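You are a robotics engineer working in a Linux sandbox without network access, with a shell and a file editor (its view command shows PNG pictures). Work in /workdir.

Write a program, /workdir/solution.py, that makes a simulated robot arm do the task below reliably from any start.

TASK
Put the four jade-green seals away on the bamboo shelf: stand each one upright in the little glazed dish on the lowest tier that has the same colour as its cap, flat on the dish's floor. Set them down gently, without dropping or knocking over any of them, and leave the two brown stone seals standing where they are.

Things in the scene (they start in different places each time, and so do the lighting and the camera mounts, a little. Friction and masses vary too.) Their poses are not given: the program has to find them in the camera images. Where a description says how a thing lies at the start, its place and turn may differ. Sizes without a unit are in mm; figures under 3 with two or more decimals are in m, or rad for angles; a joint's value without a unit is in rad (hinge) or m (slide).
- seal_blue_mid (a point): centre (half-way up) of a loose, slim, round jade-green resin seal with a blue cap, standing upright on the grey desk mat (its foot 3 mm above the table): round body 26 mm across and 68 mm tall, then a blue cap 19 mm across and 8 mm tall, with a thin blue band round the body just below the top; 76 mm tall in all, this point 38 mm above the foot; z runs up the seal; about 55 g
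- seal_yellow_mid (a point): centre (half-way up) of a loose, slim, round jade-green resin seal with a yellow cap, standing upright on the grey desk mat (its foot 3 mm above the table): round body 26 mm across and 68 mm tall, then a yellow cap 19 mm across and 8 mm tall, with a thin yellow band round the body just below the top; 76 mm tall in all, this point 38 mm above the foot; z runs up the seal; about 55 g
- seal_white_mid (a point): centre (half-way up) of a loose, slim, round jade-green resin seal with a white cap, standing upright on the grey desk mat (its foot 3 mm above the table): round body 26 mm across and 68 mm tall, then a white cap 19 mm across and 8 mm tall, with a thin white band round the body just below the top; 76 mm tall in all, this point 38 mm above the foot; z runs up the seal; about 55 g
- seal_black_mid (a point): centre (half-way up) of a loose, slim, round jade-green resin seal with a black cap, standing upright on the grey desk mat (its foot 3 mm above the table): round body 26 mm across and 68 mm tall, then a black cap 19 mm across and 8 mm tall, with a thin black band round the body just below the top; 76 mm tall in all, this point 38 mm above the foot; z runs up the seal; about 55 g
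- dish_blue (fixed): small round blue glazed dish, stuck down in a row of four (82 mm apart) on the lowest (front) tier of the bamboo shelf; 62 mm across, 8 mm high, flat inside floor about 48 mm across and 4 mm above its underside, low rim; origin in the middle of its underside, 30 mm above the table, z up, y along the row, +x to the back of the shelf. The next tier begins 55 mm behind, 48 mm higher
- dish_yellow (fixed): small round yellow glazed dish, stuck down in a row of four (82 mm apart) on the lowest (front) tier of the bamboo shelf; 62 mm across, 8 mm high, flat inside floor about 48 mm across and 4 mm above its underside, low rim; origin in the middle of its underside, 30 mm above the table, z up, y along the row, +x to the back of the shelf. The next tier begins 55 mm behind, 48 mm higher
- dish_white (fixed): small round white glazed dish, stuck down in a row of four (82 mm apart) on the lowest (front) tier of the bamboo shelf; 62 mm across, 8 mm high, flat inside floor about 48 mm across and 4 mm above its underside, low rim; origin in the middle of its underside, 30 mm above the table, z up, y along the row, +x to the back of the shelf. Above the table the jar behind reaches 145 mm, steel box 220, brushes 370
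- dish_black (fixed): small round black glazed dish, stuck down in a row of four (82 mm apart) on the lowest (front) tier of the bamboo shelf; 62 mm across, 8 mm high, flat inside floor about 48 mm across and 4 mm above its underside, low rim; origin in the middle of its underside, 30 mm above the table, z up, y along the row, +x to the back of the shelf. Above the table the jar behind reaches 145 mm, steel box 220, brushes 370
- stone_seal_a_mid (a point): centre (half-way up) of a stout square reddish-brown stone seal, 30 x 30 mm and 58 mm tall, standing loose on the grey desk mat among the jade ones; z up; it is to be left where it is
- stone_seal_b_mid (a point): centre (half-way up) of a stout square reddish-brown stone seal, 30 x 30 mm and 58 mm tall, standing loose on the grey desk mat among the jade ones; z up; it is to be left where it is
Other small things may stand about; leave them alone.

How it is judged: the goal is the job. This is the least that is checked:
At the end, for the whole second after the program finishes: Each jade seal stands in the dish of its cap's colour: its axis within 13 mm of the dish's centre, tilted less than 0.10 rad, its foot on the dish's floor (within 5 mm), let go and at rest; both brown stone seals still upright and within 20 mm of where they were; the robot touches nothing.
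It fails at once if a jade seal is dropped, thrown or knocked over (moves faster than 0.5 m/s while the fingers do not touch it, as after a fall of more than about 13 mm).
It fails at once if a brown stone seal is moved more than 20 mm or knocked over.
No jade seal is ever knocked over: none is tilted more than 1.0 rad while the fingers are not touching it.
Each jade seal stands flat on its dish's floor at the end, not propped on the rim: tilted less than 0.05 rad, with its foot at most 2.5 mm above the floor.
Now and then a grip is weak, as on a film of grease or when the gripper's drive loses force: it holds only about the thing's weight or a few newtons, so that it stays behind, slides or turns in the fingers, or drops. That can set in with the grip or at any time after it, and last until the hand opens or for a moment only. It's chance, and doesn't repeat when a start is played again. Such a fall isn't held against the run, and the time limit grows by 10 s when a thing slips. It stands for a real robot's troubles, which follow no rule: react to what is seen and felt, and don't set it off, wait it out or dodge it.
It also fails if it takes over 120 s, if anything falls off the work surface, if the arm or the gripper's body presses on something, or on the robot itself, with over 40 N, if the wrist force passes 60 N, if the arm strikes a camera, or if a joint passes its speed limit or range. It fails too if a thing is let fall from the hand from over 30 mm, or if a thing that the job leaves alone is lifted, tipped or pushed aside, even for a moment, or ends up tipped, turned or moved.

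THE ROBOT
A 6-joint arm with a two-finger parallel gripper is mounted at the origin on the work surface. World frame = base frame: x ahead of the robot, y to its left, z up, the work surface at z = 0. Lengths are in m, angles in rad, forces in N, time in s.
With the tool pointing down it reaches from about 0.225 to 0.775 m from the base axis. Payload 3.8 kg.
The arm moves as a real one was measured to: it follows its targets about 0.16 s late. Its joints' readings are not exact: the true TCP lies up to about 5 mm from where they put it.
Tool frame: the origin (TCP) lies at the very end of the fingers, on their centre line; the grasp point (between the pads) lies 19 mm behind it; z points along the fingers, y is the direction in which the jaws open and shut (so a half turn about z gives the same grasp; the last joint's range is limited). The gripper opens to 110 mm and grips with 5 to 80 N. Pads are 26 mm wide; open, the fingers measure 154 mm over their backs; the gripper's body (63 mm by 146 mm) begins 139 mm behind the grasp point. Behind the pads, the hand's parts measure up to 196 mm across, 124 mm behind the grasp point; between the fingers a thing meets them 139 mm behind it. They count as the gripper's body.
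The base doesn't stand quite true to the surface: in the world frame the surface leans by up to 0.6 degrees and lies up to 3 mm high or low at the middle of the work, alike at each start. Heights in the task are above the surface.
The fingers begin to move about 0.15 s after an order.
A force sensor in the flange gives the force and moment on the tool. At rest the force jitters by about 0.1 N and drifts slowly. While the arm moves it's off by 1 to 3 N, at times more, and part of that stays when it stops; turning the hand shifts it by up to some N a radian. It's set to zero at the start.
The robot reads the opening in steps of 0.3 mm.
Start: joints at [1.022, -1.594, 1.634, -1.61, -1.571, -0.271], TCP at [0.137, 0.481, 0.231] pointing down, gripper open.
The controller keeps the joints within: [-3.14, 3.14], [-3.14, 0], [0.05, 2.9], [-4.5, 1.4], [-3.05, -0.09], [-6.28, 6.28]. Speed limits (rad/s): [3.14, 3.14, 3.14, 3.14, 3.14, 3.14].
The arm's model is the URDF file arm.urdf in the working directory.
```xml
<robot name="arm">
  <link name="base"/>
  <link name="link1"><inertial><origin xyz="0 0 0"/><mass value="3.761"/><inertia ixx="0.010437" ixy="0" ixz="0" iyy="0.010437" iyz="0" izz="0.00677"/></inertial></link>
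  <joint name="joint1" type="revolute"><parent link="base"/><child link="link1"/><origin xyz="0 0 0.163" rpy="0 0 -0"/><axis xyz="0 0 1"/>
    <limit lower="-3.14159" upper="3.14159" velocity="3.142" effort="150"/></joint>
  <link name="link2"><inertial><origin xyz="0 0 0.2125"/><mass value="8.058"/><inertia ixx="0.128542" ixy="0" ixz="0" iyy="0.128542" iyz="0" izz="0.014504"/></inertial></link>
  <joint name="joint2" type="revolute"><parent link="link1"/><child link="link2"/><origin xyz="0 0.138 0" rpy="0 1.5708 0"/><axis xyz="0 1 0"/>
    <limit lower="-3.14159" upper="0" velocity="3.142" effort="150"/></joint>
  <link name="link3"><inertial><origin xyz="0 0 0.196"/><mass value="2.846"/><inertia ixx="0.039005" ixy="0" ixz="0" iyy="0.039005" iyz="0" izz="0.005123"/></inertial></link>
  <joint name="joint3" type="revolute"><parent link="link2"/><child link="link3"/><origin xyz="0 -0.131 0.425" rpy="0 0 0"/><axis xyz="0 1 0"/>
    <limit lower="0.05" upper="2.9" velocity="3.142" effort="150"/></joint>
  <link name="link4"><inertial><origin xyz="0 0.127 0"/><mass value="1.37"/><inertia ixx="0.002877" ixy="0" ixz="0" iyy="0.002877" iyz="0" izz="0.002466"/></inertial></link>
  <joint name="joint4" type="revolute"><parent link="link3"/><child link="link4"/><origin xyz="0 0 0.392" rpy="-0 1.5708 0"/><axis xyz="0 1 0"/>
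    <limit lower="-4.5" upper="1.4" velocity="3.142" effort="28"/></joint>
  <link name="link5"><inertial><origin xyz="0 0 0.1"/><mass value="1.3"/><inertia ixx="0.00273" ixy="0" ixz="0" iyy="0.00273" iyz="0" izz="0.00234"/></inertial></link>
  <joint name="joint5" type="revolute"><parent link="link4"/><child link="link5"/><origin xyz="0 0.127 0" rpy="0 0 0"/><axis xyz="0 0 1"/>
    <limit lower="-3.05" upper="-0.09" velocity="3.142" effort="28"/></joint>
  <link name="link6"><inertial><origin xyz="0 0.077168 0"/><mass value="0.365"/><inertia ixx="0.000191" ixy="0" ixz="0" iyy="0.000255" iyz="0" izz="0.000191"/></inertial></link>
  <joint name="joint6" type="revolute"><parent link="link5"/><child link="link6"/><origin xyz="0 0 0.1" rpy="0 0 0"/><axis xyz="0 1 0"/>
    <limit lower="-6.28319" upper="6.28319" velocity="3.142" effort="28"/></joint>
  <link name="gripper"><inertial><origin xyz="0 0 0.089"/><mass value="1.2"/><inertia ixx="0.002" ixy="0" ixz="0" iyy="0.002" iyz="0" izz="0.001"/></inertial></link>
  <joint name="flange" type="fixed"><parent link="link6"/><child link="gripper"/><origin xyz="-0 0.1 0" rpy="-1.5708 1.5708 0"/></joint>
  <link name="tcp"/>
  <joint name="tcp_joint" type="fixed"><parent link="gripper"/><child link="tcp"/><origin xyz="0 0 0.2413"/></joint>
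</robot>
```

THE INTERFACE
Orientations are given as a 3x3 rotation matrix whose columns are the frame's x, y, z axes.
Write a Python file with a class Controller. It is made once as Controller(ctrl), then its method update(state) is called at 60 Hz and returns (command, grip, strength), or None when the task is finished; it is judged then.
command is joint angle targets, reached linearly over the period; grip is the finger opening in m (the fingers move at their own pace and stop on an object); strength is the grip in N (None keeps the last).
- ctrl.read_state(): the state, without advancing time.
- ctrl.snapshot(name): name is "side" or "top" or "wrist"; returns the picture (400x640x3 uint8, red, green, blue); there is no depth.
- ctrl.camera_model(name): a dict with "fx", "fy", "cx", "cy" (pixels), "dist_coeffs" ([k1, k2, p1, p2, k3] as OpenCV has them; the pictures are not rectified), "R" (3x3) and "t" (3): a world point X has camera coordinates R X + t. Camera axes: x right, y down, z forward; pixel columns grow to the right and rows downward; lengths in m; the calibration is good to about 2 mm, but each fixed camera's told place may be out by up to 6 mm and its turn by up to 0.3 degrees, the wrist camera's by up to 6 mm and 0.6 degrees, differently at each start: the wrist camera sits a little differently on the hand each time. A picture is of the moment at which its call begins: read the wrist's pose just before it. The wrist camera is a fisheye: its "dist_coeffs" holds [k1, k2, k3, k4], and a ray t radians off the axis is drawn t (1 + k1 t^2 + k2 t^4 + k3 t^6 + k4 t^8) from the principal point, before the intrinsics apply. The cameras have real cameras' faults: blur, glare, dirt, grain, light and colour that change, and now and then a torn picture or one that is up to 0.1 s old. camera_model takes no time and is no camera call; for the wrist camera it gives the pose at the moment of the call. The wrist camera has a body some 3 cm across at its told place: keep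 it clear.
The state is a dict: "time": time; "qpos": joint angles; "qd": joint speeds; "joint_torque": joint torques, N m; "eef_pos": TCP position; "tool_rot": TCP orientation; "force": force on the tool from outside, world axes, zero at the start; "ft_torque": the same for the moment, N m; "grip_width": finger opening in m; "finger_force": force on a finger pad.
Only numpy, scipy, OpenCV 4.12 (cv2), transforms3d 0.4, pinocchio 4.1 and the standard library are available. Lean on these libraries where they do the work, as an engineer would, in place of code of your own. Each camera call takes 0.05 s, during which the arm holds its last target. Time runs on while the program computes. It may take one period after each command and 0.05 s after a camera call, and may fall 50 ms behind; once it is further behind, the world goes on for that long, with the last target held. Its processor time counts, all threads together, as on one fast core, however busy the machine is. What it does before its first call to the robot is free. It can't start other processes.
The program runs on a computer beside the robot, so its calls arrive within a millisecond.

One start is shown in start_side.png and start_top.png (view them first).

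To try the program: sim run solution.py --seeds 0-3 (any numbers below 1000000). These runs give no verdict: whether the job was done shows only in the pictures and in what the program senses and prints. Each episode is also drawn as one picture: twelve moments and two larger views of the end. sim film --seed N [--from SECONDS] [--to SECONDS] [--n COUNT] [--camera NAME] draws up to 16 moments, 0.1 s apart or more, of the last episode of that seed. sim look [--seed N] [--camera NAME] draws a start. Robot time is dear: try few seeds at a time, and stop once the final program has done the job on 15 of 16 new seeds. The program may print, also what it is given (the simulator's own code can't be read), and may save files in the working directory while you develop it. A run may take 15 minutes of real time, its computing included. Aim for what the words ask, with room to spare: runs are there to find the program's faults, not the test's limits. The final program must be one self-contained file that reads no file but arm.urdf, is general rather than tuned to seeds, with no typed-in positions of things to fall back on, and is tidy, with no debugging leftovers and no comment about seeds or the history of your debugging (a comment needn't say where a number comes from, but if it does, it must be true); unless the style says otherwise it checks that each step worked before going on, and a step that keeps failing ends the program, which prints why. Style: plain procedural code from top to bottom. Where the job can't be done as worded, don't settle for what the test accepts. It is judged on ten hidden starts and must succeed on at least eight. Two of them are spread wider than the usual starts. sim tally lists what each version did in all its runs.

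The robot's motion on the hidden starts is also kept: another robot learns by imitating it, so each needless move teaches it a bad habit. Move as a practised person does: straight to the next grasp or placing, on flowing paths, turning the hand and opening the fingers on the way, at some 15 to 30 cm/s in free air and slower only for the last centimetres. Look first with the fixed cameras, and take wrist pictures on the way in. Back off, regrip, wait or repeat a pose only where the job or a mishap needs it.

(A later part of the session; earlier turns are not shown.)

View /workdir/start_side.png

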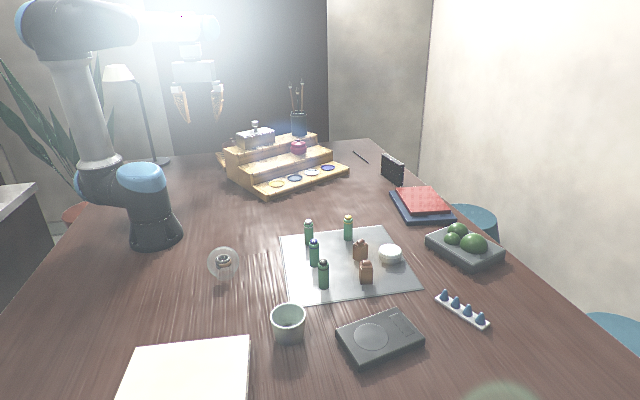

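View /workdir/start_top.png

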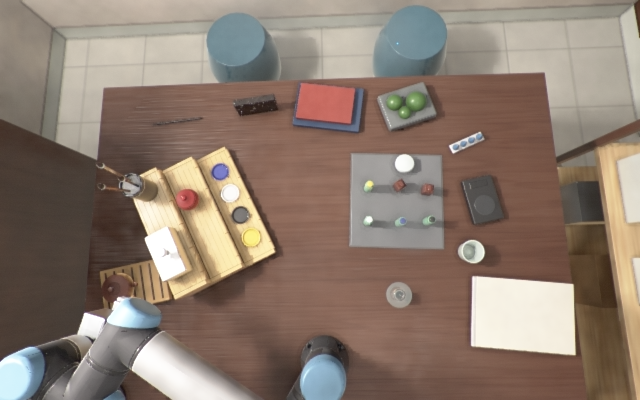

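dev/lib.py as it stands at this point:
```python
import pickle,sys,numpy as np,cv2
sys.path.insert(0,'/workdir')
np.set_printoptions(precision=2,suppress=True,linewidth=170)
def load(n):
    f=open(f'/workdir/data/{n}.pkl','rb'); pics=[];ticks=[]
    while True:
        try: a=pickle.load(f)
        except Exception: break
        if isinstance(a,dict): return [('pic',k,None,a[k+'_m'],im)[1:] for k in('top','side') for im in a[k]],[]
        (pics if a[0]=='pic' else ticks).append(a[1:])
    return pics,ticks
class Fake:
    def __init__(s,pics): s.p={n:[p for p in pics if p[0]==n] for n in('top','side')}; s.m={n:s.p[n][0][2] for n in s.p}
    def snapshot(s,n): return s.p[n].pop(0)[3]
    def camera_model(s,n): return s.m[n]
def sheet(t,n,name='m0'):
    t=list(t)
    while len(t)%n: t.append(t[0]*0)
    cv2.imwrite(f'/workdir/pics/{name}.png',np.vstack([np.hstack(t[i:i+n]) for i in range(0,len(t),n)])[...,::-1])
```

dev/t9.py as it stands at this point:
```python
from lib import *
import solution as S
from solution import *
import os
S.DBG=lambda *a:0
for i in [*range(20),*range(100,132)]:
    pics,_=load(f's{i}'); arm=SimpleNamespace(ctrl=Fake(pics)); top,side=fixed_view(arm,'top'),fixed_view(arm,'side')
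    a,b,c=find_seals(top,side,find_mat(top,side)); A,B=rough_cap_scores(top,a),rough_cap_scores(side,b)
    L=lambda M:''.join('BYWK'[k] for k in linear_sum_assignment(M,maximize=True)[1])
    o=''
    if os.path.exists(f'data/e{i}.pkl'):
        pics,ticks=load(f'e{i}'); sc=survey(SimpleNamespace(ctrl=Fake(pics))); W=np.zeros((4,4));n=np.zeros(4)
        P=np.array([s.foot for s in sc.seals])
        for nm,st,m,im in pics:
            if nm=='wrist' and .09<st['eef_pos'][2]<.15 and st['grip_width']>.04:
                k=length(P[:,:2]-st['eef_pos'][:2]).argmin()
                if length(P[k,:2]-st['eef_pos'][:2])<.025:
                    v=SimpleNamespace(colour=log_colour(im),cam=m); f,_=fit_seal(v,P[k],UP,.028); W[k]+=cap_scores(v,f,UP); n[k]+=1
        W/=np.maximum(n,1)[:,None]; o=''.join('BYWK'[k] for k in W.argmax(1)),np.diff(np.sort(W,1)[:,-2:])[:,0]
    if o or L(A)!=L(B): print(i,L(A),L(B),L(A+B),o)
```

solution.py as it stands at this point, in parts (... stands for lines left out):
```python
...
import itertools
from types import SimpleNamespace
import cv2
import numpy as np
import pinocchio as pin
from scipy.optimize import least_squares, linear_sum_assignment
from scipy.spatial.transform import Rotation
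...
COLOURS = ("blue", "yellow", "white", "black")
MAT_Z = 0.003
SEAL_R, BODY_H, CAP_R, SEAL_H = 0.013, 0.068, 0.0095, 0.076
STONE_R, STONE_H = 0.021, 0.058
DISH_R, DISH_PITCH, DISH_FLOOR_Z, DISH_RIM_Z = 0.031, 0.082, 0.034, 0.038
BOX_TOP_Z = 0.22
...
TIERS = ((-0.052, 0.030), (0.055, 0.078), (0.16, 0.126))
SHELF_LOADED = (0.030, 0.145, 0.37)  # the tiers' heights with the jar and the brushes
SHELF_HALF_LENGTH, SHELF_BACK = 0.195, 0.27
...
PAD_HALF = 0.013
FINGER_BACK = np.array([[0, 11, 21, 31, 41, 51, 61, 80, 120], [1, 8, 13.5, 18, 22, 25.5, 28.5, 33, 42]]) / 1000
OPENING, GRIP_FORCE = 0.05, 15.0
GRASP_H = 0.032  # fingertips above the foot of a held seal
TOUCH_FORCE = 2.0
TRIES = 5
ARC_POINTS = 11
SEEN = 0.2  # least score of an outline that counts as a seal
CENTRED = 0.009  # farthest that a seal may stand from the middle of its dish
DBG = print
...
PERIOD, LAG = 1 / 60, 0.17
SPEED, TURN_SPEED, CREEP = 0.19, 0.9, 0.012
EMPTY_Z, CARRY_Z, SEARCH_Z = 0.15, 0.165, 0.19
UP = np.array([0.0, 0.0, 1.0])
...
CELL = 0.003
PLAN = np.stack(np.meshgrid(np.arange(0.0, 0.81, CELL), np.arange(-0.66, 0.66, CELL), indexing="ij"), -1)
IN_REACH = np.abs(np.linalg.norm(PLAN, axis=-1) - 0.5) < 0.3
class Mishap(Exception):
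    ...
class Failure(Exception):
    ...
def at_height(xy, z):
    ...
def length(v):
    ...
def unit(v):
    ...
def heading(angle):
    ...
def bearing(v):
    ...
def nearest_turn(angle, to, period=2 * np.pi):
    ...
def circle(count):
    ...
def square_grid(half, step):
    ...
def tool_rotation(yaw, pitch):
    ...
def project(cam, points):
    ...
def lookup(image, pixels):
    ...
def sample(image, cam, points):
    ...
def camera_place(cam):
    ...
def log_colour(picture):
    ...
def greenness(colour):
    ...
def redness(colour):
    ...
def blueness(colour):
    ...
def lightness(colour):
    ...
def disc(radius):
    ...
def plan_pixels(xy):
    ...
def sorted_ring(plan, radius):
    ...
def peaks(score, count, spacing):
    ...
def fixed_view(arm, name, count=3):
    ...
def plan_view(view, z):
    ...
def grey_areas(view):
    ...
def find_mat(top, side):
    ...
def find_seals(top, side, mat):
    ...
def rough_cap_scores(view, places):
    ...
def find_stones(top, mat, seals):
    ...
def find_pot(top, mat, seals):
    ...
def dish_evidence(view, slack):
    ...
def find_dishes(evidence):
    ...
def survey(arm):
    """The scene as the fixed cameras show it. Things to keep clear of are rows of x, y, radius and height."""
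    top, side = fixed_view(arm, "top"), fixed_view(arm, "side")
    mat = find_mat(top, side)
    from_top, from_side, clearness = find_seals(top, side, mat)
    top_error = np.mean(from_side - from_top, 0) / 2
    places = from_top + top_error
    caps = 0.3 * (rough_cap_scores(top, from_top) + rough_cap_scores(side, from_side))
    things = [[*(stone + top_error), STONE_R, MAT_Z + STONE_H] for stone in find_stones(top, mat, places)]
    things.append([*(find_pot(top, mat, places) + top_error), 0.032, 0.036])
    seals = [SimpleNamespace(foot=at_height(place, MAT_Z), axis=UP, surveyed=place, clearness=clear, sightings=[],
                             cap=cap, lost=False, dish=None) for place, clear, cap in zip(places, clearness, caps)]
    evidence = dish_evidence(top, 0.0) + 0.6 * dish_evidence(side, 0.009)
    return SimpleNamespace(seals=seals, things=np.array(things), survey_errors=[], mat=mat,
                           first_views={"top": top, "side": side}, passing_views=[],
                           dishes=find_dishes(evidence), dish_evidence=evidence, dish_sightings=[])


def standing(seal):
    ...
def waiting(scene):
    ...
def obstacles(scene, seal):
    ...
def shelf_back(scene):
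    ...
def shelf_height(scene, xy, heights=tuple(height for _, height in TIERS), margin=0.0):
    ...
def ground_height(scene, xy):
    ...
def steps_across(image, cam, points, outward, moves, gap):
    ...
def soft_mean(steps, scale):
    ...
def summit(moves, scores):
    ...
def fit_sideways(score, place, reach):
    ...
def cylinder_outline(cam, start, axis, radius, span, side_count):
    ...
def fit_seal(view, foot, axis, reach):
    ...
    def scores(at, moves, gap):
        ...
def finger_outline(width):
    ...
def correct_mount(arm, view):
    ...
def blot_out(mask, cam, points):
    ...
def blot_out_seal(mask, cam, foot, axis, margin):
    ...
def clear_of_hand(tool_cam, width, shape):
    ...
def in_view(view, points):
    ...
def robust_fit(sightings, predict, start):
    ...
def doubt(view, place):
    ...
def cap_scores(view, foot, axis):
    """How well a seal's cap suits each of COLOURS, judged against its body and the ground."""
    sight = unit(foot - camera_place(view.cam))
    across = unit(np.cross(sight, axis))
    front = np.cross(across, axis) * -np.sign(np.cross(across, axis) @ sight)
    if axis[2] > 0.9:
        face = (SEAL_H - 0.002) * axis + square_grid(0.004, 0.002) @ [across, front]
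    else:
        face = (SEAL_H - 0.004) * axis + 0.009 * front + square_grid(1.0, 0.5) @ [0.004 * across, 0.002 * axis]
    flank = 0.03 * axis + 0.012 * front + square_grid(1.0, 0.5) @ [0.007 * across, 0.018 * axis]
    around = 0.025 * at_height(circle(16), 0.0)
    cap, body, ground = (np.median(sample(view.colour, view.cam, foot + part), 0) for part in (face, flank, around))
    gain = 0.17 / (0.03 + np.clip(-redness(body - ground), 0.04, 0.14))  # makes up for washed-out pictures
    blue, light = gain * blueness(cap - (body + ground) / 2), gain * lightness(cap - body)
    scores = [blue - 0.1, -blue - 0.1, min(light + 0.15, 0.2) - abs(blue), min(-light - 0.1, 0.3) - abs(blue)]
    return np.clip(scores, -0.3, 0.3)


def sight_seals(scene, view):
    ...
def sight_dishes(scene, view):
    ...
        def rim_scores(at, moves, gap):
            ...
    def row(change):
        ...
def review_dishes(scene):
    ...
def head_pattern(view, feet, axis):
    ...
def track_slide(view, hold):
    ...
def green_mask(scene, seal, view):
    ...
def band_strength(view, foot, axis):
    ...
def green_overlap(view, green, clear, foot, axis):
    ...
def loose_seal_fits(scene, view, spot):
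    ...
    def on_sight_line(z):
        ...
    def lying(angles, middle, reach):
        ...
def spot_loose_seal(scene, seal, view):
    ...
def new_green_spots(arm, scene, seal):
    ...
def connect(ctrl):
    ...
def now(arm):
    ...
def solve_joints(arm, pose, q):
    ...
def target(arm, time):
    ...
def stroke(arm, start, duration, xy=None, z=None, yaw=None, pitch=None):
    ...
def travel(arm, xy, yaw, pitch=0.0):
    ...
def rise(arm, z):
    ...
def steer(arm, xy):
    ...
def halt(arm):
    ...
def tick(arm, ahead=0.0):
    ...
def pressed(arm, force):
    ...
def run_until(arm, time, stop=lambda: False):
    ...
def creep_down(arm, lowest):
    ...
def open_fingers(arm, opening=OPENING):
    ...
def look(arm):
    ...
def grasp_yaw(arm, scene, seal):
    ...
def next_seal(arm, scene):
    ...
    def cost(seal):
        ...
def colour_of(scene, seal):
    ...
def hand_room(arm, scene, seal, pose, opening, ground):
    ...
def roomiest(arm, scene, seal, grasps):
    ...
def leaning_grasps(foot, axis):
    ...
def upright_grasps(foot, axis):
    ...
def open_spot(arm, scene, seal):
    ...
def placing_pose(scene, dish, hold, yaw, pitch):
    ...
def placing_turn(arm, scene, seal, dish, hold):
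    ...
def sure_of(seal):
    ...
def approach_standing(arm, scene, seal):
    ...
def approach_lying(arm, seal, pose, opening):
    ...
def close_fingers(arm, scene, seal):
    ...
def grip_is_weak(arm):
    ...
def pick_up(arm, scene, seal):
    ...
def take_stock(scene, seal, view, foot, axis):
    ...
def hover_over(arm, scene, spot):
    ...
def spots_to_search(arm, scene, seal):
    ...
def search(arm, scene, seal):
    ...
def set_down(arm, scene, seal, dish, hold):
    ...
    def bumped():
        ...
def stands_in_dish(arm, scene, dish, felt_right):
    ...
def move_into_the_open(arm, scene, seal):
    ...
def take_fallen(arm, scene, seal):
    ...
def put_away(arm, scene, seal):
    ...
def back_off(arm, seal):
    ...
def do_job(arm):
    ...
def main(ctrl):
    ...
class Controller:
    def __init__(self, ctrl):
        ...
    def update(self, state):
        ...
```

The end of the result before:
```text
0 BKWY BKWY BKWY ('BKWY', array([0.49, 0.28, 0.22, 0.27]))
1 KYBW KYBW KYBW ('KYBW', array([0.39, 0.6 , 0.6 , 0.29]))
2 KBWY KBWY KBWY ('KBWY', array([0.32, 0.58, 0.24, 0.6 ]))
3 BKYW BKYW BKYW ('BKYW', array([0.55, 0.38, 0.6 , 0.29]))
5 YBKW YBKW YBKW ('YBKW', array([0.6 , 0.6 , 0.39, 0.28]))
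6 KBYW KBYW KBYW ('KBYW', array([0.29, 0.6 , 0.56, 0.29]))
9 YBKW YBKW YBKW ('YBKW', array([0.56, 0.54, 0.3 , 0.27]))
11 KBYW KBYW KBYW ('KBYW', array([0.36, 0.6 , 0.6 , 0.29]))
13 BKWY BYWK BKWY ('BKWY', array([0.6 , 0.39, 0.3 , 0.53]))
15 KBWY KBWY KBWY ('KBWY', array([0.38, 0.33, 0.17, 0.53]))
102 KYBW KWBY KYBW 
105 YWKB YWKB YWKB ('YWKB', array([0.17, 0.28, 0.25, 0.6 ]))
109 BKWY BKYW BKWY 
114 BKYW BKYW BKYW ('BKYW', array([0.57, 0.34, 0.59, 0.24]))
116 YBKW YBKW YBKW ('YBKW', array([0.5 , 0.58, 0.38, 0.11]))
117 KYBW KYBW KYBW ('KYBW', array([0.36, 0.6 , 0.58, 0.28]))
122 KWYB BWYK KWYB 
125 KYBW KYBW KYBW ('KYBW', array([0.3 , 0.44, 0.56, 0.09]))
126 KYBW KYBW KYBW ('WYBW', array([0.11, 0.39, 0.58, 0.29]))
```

```bash
cd /workdir; cat > dev/t10.py <<'E'
from lib import *
from solution import *
out=[]
for i in (126,116,125):
    pics,ticks=load(f'e{i}'); sc=survey(SimpleNamespace(ctrl=Fake(pics))); P=np.array([s.foot for s in sc.seals])
    for nm,st,m,im in pics:
        if nm=='wrist' and .09<st['eef_pos'][2]<.15 and st['grip_width']>.04:
            k=length(P[:,:2]-st['eef_pos'][:2]).argmin()
            if length(P[k,:2]-st['eef_pos'][:2])<.025 and k==(0 if i==126 else 3):
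                v=SimpleNamespace(colour=log_colour(im),cam=m); f,s=fit_seal(v,P[k],UP,.028); print(i,k,(f-P[k])*1000,s,cap_scores(v,f,UP),sc.seals[k].cap)
                im=cv2.resize(im,None,fx=3,fy=3,interpolation=cv2.INTER_CUBIC)
                for u in project(m,cylinder_outline(m,f,UP,SEAL_R,BODY_H,9)[0]): cv2.circle(im,tuple(np.int32(u*3+1)),1,(255,0,0),-1)
                out.append(im[400:800,850:1250])
sheet(out,4)
E
python dev/t10.py
```

View /workdir/pics/m0.png

```text
126 0 [3.18 2.07 0.  ] 0.5468953 [-0.09 -0.11  0.09 -0.06] [-0.    0.   -0.12  0.12]
126 0 [3.   1.94 0.  ] 0.5585333 [-0.09 -0.11  0.12 -0.1 ] [-0.    0.   -0.12  0.12]
126 0 [2.8  1.89 0.  ] 0.5217134 [-0.1  -0.1   0.01  0.04] [-0.    0.   -0.12  0.12]
116 3 [10.8  -7.55  0.  ] 0.60526437 [-0.   -0.2   0.1  -0.29] [ 0.02 -0.02  0.1  -0.12]
116 3 [11.56 -9.64  0.  ] 0.5518551 [-0.  -0.2  0.1 -0.3] [ 0.02 -0.02  0.1  -0.12]
116 3 [10.55 -7.54  0.  ] 0.5154426 [-0.01 -0.19  0.11 -0.3 ] [ 0.02 -0.02  0.1  -0.12]
125 3 [ 5.  -3.9  0. ] 0.51827246 [-0.2  0.   0.1 -0.3] [ 0.02 -0.02  0.12 -0.13]
125 3 [ 7.57 -7.5   0.  ] 0.5162399 [-0.2  0.   0.1 -0.3] [ 0.02 -0.02  0.12 -0.13]
125 3 [ 4.82 -3.91  0.  ] 0.4957614 [-0.2  0.   0.1 -0.3] [ 0.02 -0.02  0.12 -0.13]
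```

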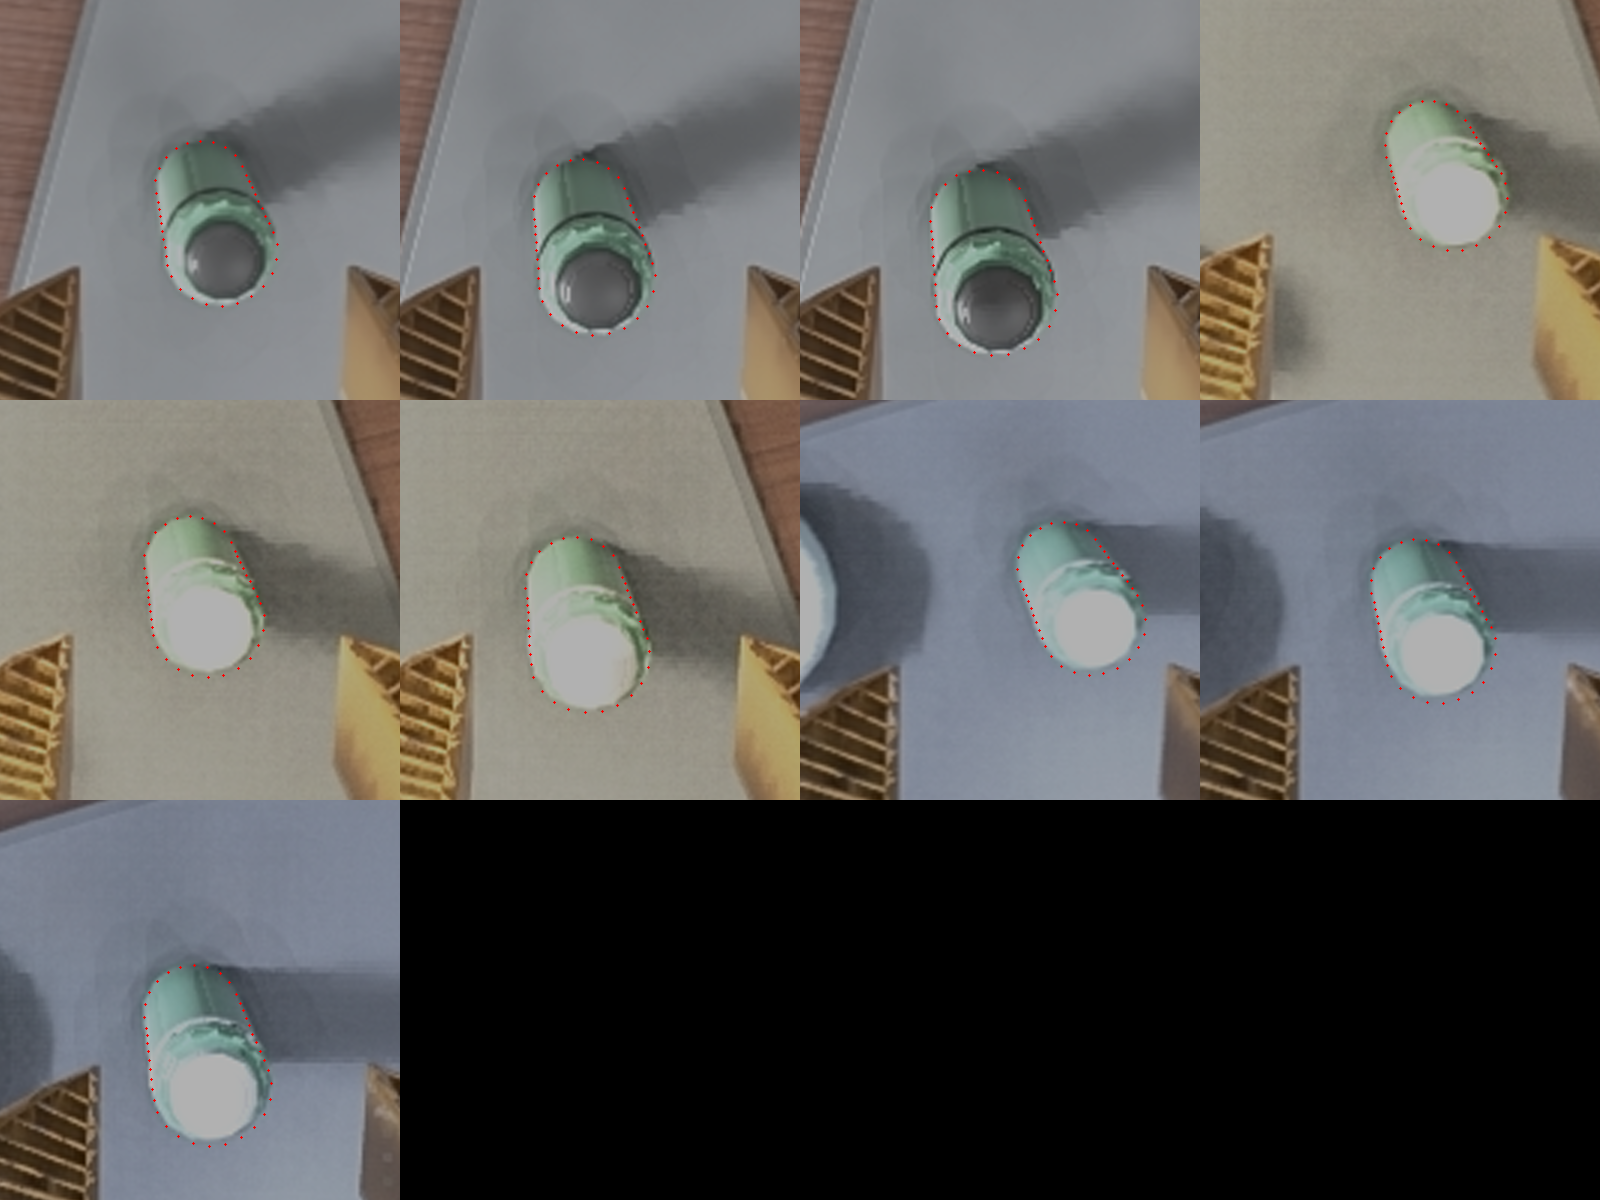

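```bash
cd /workdir; python - <<'E'
s=open('/workdir/solution.py').read()
def rep(a,b):
    global s
    assert a in s,a
    s=s.replace(a,b)
rep("    blue, light = gain * blueness(cap - (body + ground) / 2), gain * lightness(cap - body)\n","    contrast = gain * (cap - (body + ground) / 2)\n    blue, light = blueness(contrast), lightness(contrast) + 0.07\n")
rep("scores = [blue - 0.1, -blue - 0.1, min(light + 0.15, 0.2) - abs(blue), min(-light - 0.1, 0.3) - abs(blue)]","scores = [blue - 0.15, -blue - 0.15, min(light, 0.25) - abs(blue), min(-light, 0.3) - abs(blue)]")
rep("caps = 0.3 * (","caps = 0.6 * (")
open('/workdir/solution.py','w').write(s)
E
python dev/t9.py | grep array; sed -n '/^# -* choosing poses/,$p' solution.py
```

```text
0 BKWY BKWY BKWY ('BKWY', array([0.49, 0.33, 0.26, 0.2 ]))
1 KYBW KYBW KYBW ('KYBW', array([0.44, 0.6 , 0.6 , 0.39]))
2 KBWY KBWY KBWY ('KBWY', array([0.35, 0.57, 0.34, 0.6 ]))
3 BKYW BKYW BKYW ('BKYW', array([0.6 , 0.43, 0.6 , 0.39]))
5 YBKW YBKW YBKW ('YBKW', array([0.6 , 0.6 , 0.44, 0.38]))
6 KBYW KBYW KBYW ('KBYW', array([0.39, 0.6 , 0.52, 0.39]))
9 YBKW YBKW YBKW ('YBKW', array([0.51, 0.55, 0.34, 0.37]))
11 KBYW KBYW KBYW ('KBYW', array([0.41, 0.6 , 0.58, 0.39]))
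13 BKWY BYWK BKWY ('BKWY', array([0.6 , 0.44, 0.4 , 0.45]))
15 KBWY KBWY KBWY ('KBWY', array([0.35, 0.39, 0.27, 0.45]))
105 YWKB YWKB YWKB ('YWKB', array([0.07, 0.38, 0.37, 0.59]))
114 BKYW BKYW BKYW ('BKYW', array([0.57, 0.39, 0.54, 0.34]))
116 YBKW YBKW YBKW ('YBKW', array([0.42, 0.58, 0.43, 0.19]))
117 KYBW KYBW KYBW ('KYBW', array([0.4 , 0.6 , 0.6 , 0.38]))
125 KYBW KYBW KYBW ('KYBW', array([0.4 , 0.34, 0.58, 0.19]))
126 KYBW KYBW KYBW ('KYBW', array([0.27, 0.29, 0.59, 0.39]))
# ---------------------------------------------------------------- choosing poses

def grasp_yaw(arm, scene, seal):
    """The hand's heading for a standing seal, with room for the fingers and little turning; and its cost."""
    inward = bearing(seal.foot) - np.pi
    yaws = inward + np.radians(np.arange(-100, 101, 5))
    around = obstacles(scene, seal)
    offsets = (around[:, :2] - seal.foot[:2]).T
    thickness = np.interp(around[:, 3] - seal.foot[2] - GRASP_H, *FINGER_BACK)
    x = np.abs(heading(yaws) @ offsets) - PAD_HALF
    y = np.abs(heading(yaws + np.pi / 2) @ offsets) - OPENING / 2 - thickness
    room = (np.hypot(x.clip(0), y.clip(0)) - around[:, 2]).min(1)
    cost = 150 * np.maximum(0.016 - room, 0) + 0.2 * np.abs(yaws - arm.goal[3]) + 0.25 * np.abs(yaws - inward - 0.3)
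    return yaws[cost.argmin()], cost.min()


def next_seal(arm, scene):
    """The seal that is nearest, most surely seen and easiest to get the fingers around."""
    def cost(seal):
        unsure = 0.0 if seal.sightings else 4 * max(0.8 - seal.clearness, 0)
        return grasp_yaw(arm, scene, seal)[1] + 2 * length(seal.foot[:2] - arm.goal[:2]) + unsure
    return min(waiting(scene), key=cost)


def colour_of(scene, seal):
    """Index of a seal's cap colour, given that each colour comes once."""
    free = [colour for colour in range(4) if all(other.dish != colour for other in scene.seals)]
    seals = [seal] + [other for other in waiting(scene) if other is not seal]
    return free[linear_sum_assignment([other.cap[free] for other in seals], maximize=True)[1][0]]


def hand_room(arm, scene, seal, pose, opening, ground):
    """Least room around the hand at a pose over some ground, up to 12 mm; -1 if the arm cannot get there well."""
    q, above = arm.q, np.r_[pose[:2], SEARCH_Z, pose[3:]]
    for step in [*np.linspace(np.r_[arm.goal[:2], SEARCH_Z, arm.goal[3:]], above, 6), pose]:
        q = solve_joints(arm, step, q)
        if q is None or not 0.5 < q[2] < 2.6:
            return -1.0
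    wrist = np.array([arm.data.oMi[joint].translation for joint in (4, 5, 6)])
    if length(wrist[:, :2]).min() < 0.2 or wrist[:, 2].min() < 0.17:
        return -1.0
    depth, x, side, share = np.array(np.meshgrid(np.arange(0, 0.125, 0.006), [-PAD_HALF, 0, PAD_HALF], [-1, 1],
                                                 [0, 0.5, 1])).reshape(4, -1)
    fingers = np.stack([x, side * (opening / 2 + share * np.interp(depth, *FINGER_BACK)), -depth], 1)
    body = list(itertools.product((-0.035, 0.035), np.linspace(-0.1, 0.1, 9), (-0.14, -0.18, -0.24)))
    camera = list(itertools.product((-0.1, -0.06), (0.0, 0.045), (-0.2, -0.245)))
    points = np.vstack([pose[:3] + np.vstack([fingers, body, camera]) @ tool_rotation(*pose[3:]).T, wrist - 0.06 * UP])
    around = obstacles(scene, seal)
    room = np.maximum(length(points[:, None, :2] - around[:, :2]) - around[:, 2], points[:, 2:] - around[:, 3]).min()
    for margin in (0.012, 0.009, 0.006, 0.003, 0.0):
        shelf = shelf_height(scene, points[:, :2], SHELF_LOADED, margin)
        if np.any((shelf > ground + 0.01) & (shelf + margin > points[:, 2])):
            room = min(room, margin - 0.003)
    return min(room, 0.012)


def roomiest(arm, scene, seal, grasps):
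    """Room, pose and opening of the first (pose, opening) among those with the most room; the tips touch the ground."""
    rated = [(hand_room(arm, scene, seal, pose, opening, pose[2]), pose, opening) for pose, opening in grasps]
    return max(rated, key=lambda choice: round(choice[0] / 0.003))


def leaning_grasps(foot, axis):
    """Grasps of a lying seal with the hand leaning over the cap, so that a quarter turn stands the seal up."""
    yaw = nearest_turn(bearing(-axis), bearing(foot) - np.pi)
    return [(np.r_[foot + along * axis + (PAD_HALF * np.sin(lean) - SEAL_R) * UP, yaw, -lean], opening)
            for opening, lean, along in itertools.product((OPENING, 0.038), (0.6, 0.4), (0.036, 0.024, 0.048))]


def upright_grasps(foot, axis):
    """Grasps of a lying seal from straight above: across the body, or from end to end."""
    inward, base = bearing(foot) - np.pi, foot - SEAL_R * UP
    across = [(np.r_[base + along * axis, nearest_turn(bearing(axis), inward, np.pi), 0.0], 0.04)
              for along in (0.036, 0.022, 0.05, 0.01, 0.058)]
    endwise = [(np.r_[base + axis * SEAL_H / 2 + aside * np.cross(axis, UP),
                      nearest_turn(bearing(axis) + np.pi / 2, inward, np.pi), 0.0], SEAL_H + 0.018)
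               for aside in (0.0, 0.005, -0.005, 0.009, -0.009)]
    return across + endwise


def open_spot(arm, scene, seal):
    """Foot and axis for laying a seal down between mat and shelf, where a leaning hand can take it."""
    mat, row = scene.things[:2, :2].mean(0), scene.dishes.mean(0)
    way = unit(row - mat)
    spots = (np.linspace(mat, row, 25)[:, None] + np.outer(np.linspace(-0.08, 0.08, 9), [way[1], -way[0]])).reshape(-1, 2)
    around = obstacles(scene, seal)
    room = np.minimum((length(spots[:, None] - around[:, :2]) - around[:, 2]).min(1),
                      (row - spots) @ shelf_back(scene) + TIERS[0][0])
    for index in np.argsort(0.15 * length(spots - seal.foot[:2]) - room.clip(0, 0.08))[:40:4]:
        for turn in (0.0, -0.7, 0.7, -1.4):
            axis = at_height(heading(bearing(spots[index]) + turn), 0.0)
            foot = at_height(spots[index], ground_height(scene, spots[index]) + SEAL_R) - axis * SEAL_H / 2
            if room[index] > 0.05 and roomiest(arm, scene, seal, leaning_grasps(foot, axis)[:1])[0] > 0.01:
                return foot, axis
    raise Failure("there is no open place to which a fallen seal could be moved")


def placing_pose(scene, dish, hold, yaw, pitch):
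    """The pose at which the held seal's foot is on the middle of a dish's floor."""
    foot = tool_rotation(yaw, pitch) @ (hold.foot - hold.slide * hold.axis)
    return np.r_[at_height(scene.dishes[dish], DISH_FLOOR_Z) - foot, yaw, pitch]


def placing_turn(arm, scene, seal, dish, hold):
    """Heading and pitch for setting a seal down: about along the row, or leaning clear of shelf and seals."""
    inward = bearing(scene.dishes[dish]) - np.pi
    if hold.lean == 0:
        along = nearest_turn(bearing(scene.dishes[0] - scene.dishes[1]), inward, np.pi)
        return np.clip(arm.goal[3], along - 0.5, along + 0.5), 0.0
    front = nearest_turn(bearing(-shelf_back(scene)), inward)
    poses = [placing_pose(scene, dish, hold, front + turn, hold.lean) for turn in (-0.3, 0.0, -0.6, 0.3, 0.6, -0.9)]
    rooms = [hand_room(arm, scene, seal, pose, OPENING, DISH_FLOOR_Z) for pose in poses]
    DBG("leaning place", np.round(rooms, 3))
    if max(rooms) < 0.001:
        raise Failure("there is no room to stand a fallen seal in its dish")
    return poses[np.argmax(rooms)][3:]


# ---------------------------------------------------------------- picking

def sure_of(seal):
    """Whether two sightings, one of them a close and slow one, agree with the seal's place."""
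    doubts = [spread for place, spread in seal.sightings if length(place - seal.foot[:2]) < 0.002 + spread]
    return len(doubts) >= 2 and min(doubts) < 0.005


def approach_standing(arm, scene, seal):
    """Move over a standing seal, looking on the way, and lower the open fingers around it."""
    start, arrival = travel(arm, seal.foot[:2], grasp_yaw(arm, scene, seal)[0])
    above = seal.foot[2] + SEAL_H + 0.022
    duration = max(0.8, (arm.goal[2] - above) / 0.12)
    stroke(arm, arrival + 0.3 - duration, duration, z=above)
    seal.sightings = [(place, max(spread, 0.006)) for place, spread in seal.sightings]

    first_trip = np.isscalar(arm.mount_scores)
    for share in (0.2, 0.35, 0.5, 0.62) if first_trip else ():
        yield from run_until(arm, start + share * (arrival - start) + LAG)
        scene.passing_views.append((yield from look(arm)))
        correct_mount(arm, scene.passing_views[-1])
    for moment in (-0.45, -0.2, 0.0, 0.15, 0.35, 0.55, 0.75):
        yield from run_until(arm, arrival + moment)
        view = yield from look(arm)
        if first_trip and moment < 0:
            correct_mount(arm, view)
        sight_seals(scene, view)
        steer(arm, seal.foot[:2])
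        if moment >= 0 and sure_of(seal):
            break
    else:
        raise Mishap("the seal does not stand where it was expected")

    end = stroke(arm, now(arm), 0.85, z=seal.foot[2] + GRASP_H)
    yield from run_until(arm, now(arm) + 0.15)
    sight_seals(scene, (yield from look(arm)))
    steer(arm, seal.foot[:2])
    if (yield from run_until(arm, end + 0.02, lambda: pressed(arm, 6.0))):
        raise Mishap("the fingers met something on the way down")


def approach_lying(arm, seal, pose, opening):
    """Lower the open fingers around a lying seal until their tips feel what it lies on."""
    arm.grip, arm.state = opening, arm.ctrl.read_state()
    rise(arm, SEARCH_Z)
    _, arrival = travel(arm, pose[:2], *pose[3:])
    end = stroke(arm, arrival - 0.3, 1.5, z=pose[2] + 0.009)
    if (yield from run_until(arm, end, lambda: pressed(arm, 6.0))):
        raise Mishap("the fingers met something on the way down")
    touched = yield from creep_down(arm, pose[2] - 0.012)
    DBG("ground", touched, (arm.goal[2] - pose[2]) * 1000)
    if touched and arm.goal[2] < pose[2] + 0.004:
        seal.foot = seal.foot + (arm.goal[2] - pose[2]) * UP
    yield from run_until(arm, stroke(arm, now(arm), 0.2, z=arm.goal[2] + 0.0015))


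def close_fingers(arm, scene, seal):
    """Grip the seal between the fingers; gives where it then is in the tool frame."""
    rotation = tool_rotation(*arm.goal[3:])
    width = SEAL_H if abs(rotation[:, 1] @ seal.axis) > 0.7 else 2 * SEAL_R
    arm.grip = 0.0
    yield from tick(arm)
    if scene.passing_views:
        review_dishes(scene)
        arm.state = arm.ctrl.read_state()
    yield from run_until(arm, now(arm) + 0.8, lambda: arm.state["finger_force"] > 0.8 * GRIP_FORCE)
    view = yield from look(arm)
    if abs(arm.state["grip_width"] - width) > 0.007:
        raise Mishap("the fingers did not close on the seal")
    arm.holding = True
    axis = rotation.T @ seal.axis
    foot = rotation.T @ (seal.foot - arm.goal[:3]) * [1, 0, 1] - [0, axis[1] * SEAL_H / 2, 0]
    return SimpleNamespace(foot=foot, axis=axis, lean=0.0 if standing(seal) else np.pi / 2 + arm.goal[4], slide=0.0,
                           pattern=head_pattern(view, foot[None], axis)[0] if standing(seal) else None)


def grip_is_weak(arm):
    return arm.state["finger_force"] < 0.6 * GRIP_FORCE or arm.state["grip_width"] < 0.021


def pick_up(arm, scene, seal):
    """Grip and lift. If the grip gives while the seal is still over its place, put it back and grip afresh."""
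    low, opening = arm.goal[2], arm.grip
    for _ in range(TRIES):
        hold = yield from close_fingers(arm, scene, seal)
        rise(arm, CARRY_Z if standing(seal) else SEARCH_Z)
        if not (yield from run_until(arm, arm.clear_at - 0.15, lambda: grip_is_weak(arm))):
            track_slide((yield from look(arm)), hold)
            if hold.slide < 0.008 and not (yield from run_until(arm, arm.clear_at, lambda: grip_is_weak(arm))):
                return hold
        print(f"{now(arm):.1f} s: the grip is weak; gripping again")
        halt(arm)
        if arm.state["grip_width"] < 0.021:
            break
        end = stroke(arm, now(arm), 0.25 + (arm.goal[2] - low) / 0.06, z=low)
        if (yield from run_until(arm, end + 0.05, lambda: pressed(arm, 4.0))):
            halt(arm)
        yield from open_fingers(arm, opening)
        if arm.goal[2] > low + 0.002:
            yield from run_until(arm, stroke(arm, now(arm), 0.5, z=low))
    raise Mishap("the grip does not hold")


def take_stock(scene, seal, view, foot, axis):
    """Note where a lost seal was found. It may have upset others, so check its cap and the filled dishes."""
    cap = cap_scores(view, foot, axis)
    if cap.max() > 0.08 and cap[colour_of(scene, seal)] < -0.15:
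        seal.cap = 20 * cap
    seal.foot, seal.axis, seal.lost, seal.surveyed, seal.sightings = foot, axis, False, None, []
    for other in scene.seals:
        if other.dish is not None and in_view(view, other.foot + np.outer([0.0, SEAL_H], UP)).all():
            if fit_seal(view, other.foot, UP, 0.012)[1] < 0.8 * SEEN:
                other.dish, other.lost = None, True


def hover_over(arm, scene, spot):
    """Put the wrist camera above a place, staying in front of the tall things on the shelf."""
    back = shelf_back(scene)
    above = unit(spot) * np.clip(length(spot) - 0.04, 0.27, 0.72)
    above -= back * max((above - scene.dishes[0]) @ back - 0.02, 0.0)
    rise(arm, SEARCH_Z)
    yield from run_until(arm, travel(arm, above, bearing(above) - np.pi)[1] + LAG)


def spots_to_search(arm, scene, seal):
    yield seal.foot[:2]
    yield from new_green_spots(arm, scene, seal)
    yield scene.things[:2, :2].mean(0)


def search(arm, scene, seal):
    """Find a seal that was dropped or is not where it was expected, and see it at rest from close above."""
    yield from run_until(arm, arm.clear_at + 0.3)
    for spot in spots_to_search(arm, scene, seal):
        arm.state, before = arm.ctrl.read_state(), None
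        for _ in range(10):
            if arm.goal[4] != 0 or length(spot - arm.goal[:2] + 0.05 * heading(arm.goal[3])) > 0.09:
                yield from hover_over(arm, scene, spot)
            view = yield from look(arm)
            found = spot_loose_seal(scene, seal, view)
            arm.state = arm.ctrl.read_state()
            if found is None and before is None:
                break
            if found is not None:
                foot, axis = found
                if before is not None and length(foot - before[0]) < 0.003 and axis @ before[1] > 0.99:
                    take_stock(scene, seal, view, foot, axis)
                    return
                spot = (foot + axis * BODY_H / 2)[:2]
            before = found
            yield from run_until(arm, now(arm) + 0.15)
    raise Failure("a lost seal cannot be found")


# ---------------------------------------------------------------- placing

def set_down(arm, scene, seal, dish, hold):
    """Carry the seal to its dish, looking on the way, and lower it until it touches; gives whether all felt right."""
    yaw, pitch = placing_turn(arm, scene, seal, dish, hold)
    arm.state = arm.ctrl.read_state()
    pose = placing_pose(scene, dish, hold, yaw, pitch)
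    _, arrival = travel(arm, pose[:2], yaw, pitch)
    margin = 0.016 if hold.lean else 0.005
    low = stroke(arm, arrival - (0.0 if hold.lean else 0.5), 1.2, z=pose[2] + margin)
    scene.dish_sightings = [(place, 1.5 * spread, index) for place, spread, index in scene.dish_sightings[-24:]]

    def bumped():
        return arm.state["eef_pos"][2] < pose[2] + 0.045 and now(arm) > arrival and pressed(arm, 4.0)

    for moment in (arrival - 0.4, arrival - 0.1, arrival + 0.1, arrival + 0.3):
        yield from run_until(arm, moment)
        view = yield from look(arm)
        track_slide(view, hold)
        blot_out_seal(view.clear, view.tool_cam, hold.foot - hold.slide * hold.axis, hold.axis, 0.002)
        sight_dishes(scene, view)
        pose = placing_pose(scene, dish, hold, yaw, pitch)
        steer(arm, pose[:2])
        stroke(arm, now(arm), max(low - now(arm), 0.3), z=pose[2] + margin + 0.2 * abs(hold.slide))
    if (yield from run_until(arm, low - 0.08, bumped)):
        halt(arm)
        arm.goal[2] = arm.state["eef_pos"][2]
        return False
    touched = yield from creep_down(arm, pose[2] - margin - 0.006)
    miss = arm.goal[2] - pose[2]
    DBG("touch", touched, round(now(arm), 2), round(miss * 1000, 1), hold.slide)
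    return touched and abs(miss) < 0.003 and abs(hold.slide) < 0.002 and not hold.lean


def stands_in_dish(arm, scene, dish, felt_right):
    """Whether the seal just let go stands well inside its dish. Touch decides if the pictures cannot."""
    for moment in (arm.clear_at - 0.1, arm.clear_at + 0.15):
        yield from run_until(arm, moment)
        view = yield from look(arm)
        foot, score = fit_seal(view, at_height(scene.dishes[dish], DISH_FLOOR_Z), UP, 0.016)
        DBG("placed", np.round((foot[:2] - scene.dishes[dish]) * 1000, 1), round(score, 2))
        if score > SEEN and length(foot[:2] - scene.dishes[dish]) < CENTRED:
            return True
        if felt_right and score < 2 * SEEN:
            return True
    return False


def move_into_the_open(arm, scene, seal):
    """Lift a fallen seal from a tight place and lay it where there is room to lean the hand."""
    room, pose, opening = roomiest(arm, scene, seal, upright_grasps(seal.foot, seal.axis))
    DBG("tight", room, pose.round(3), opening)
    if room < -0.001:
        raise Failure("a fallen seal lies where the fingers cannot get around it")
    foot, axis = open_spot(arm, scene, seal)
    yield from approach_lying(arm, seal, pose, opening)
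    hold = yield from pick_up(arm, scene, seal)
    yaw = nearest_turn(pose[3] + bearing(axis) - bearing(seal.axis), bearing(foot) - np.pi)
    tip = foot - tool_rotation(yaw, 0.0) @ hold.foot
    _, arrival = travel(arm, tip[:2], yaw)
    yield from run_until(arm, stroke(arm, arrival - 0.3, 1.3, z=tip[2] + 0.008))
    yield from creep_down(arm, tip[2] - 0.008)
    yield from open_fingers(arm, opening)
    seal.foot, seal.axis = foot, axis
    rise(arm, SEARCH_Z)
    yield from run_until(arm, arm.clear_at)
    arm.grip = OPENING
    yield from search(arm, scene, seal)


def take_fallen(arm, scene, seal):
    """Bring the leaning hand around a lying seal."""
    room, pose, opening = roomiest(arm, scene, seal, leaning_grasps(seal.foot, seal.axis))
    if room < 0.005:
        yield from move_into_the_open(arm, scene, seal)
        room, pose, opening = roomiest(arm, scene, seal, leaning_grasps(seal.foot, seal.axis))
    DBG("lying grasp", room, pose.round(3), opening)
    if standing(seal) or room < 0.005:
        raise Mishap("a fallen seal does not lie as it was put")
    yield from approach_lying(arm, seal, pose, opening)


def put_away(arm, scene, seal):
    if seal.lost:
        yield from search(arm, scene, seal)
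        dish = colour_of(scene, seal)
        if standing(seal) and length(seal.foot[:2] - scene.dishes[dish]) < CENTRED:
            seal.dish = dish
            return
    yield from (approach_standing if standing(seal) else take_fallen)(arm, scene, seal)
    hold = yield from pick_up(arm, scene, seal)
    dish = colour_of(scene, seal)
    DBG("colour", COLOURS[dish], seal.cap.round(2), hold.foot.round(4), arm.mount.round(4))
    felt_right = yield from set_down(arm, scene, seal, dish, hold)
    seal.foot, seal.axis = at_height(scene.dishes[dish], DISH_FLOOR_Z), UP
    yield from open_fingers(arm)
    rise(arm, SEARCH_Z if hold.lean else EMPTY_Z)
    if not (yield from stands_in_dish(arm, scene, dish, felt_right)):
        raise Mishap("the seal does not stand well in its dish")
    seal.dish = dish


def back_off(arm, seal):
    """After a mishap: stop, let go and rise, and take the seal's place as unknown."""
    halt(arm)
    if arm.holding:
        seal.foot = at_height(arm.state["eef_pos"][:2], MAT_Z)
    seal.lost = True
    gripping = 0.012 < arm.state["grip_width"] < 0.035
    arm.holding, arm.grip = False, OPENING
    if gripping:
        yield from open_fingers(arm)
    rise(arm, EMPTY_Z)


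def do_job(arm):
    scene = survey(arm)
    arm.state = arm.ctrl.read_state()
    rise(arm, BOX_TOP_Z + 0.035)
    arm.clear_at = now(arm) + 0.1
    while waiting(scene):
        seal = next_seal(arm, scene)
        for attempt in range(1, TRIES + 1):
            try:
                yield from put_away(arm, scene, seal)
                break
            except Mishap as mishap:
                print(f"{now(arm):.1f} s: {mishap}")
                yield from back_off(arm, seal)
                if attempt == TRIES:
                    raise Failure(f"{TRIES} tries with one seal went wrong; in the last, {mishap}")
        print(f"{now(arm):.1f} s: the {COLOURS[seal.dish]} seal stands in its dish")
    yield from run_until(arm, now(arm) + 0.5)


def main(ctrl):
    try:
        yield from do_job(connect(ctrl))
    except Failure as failure:
        print("Stopped:", failure)


class Controller:
    def __init__(self, ctrl):
        self.job = main(ctrl)

    def update(self, state):
        return next(self.job, None)
```

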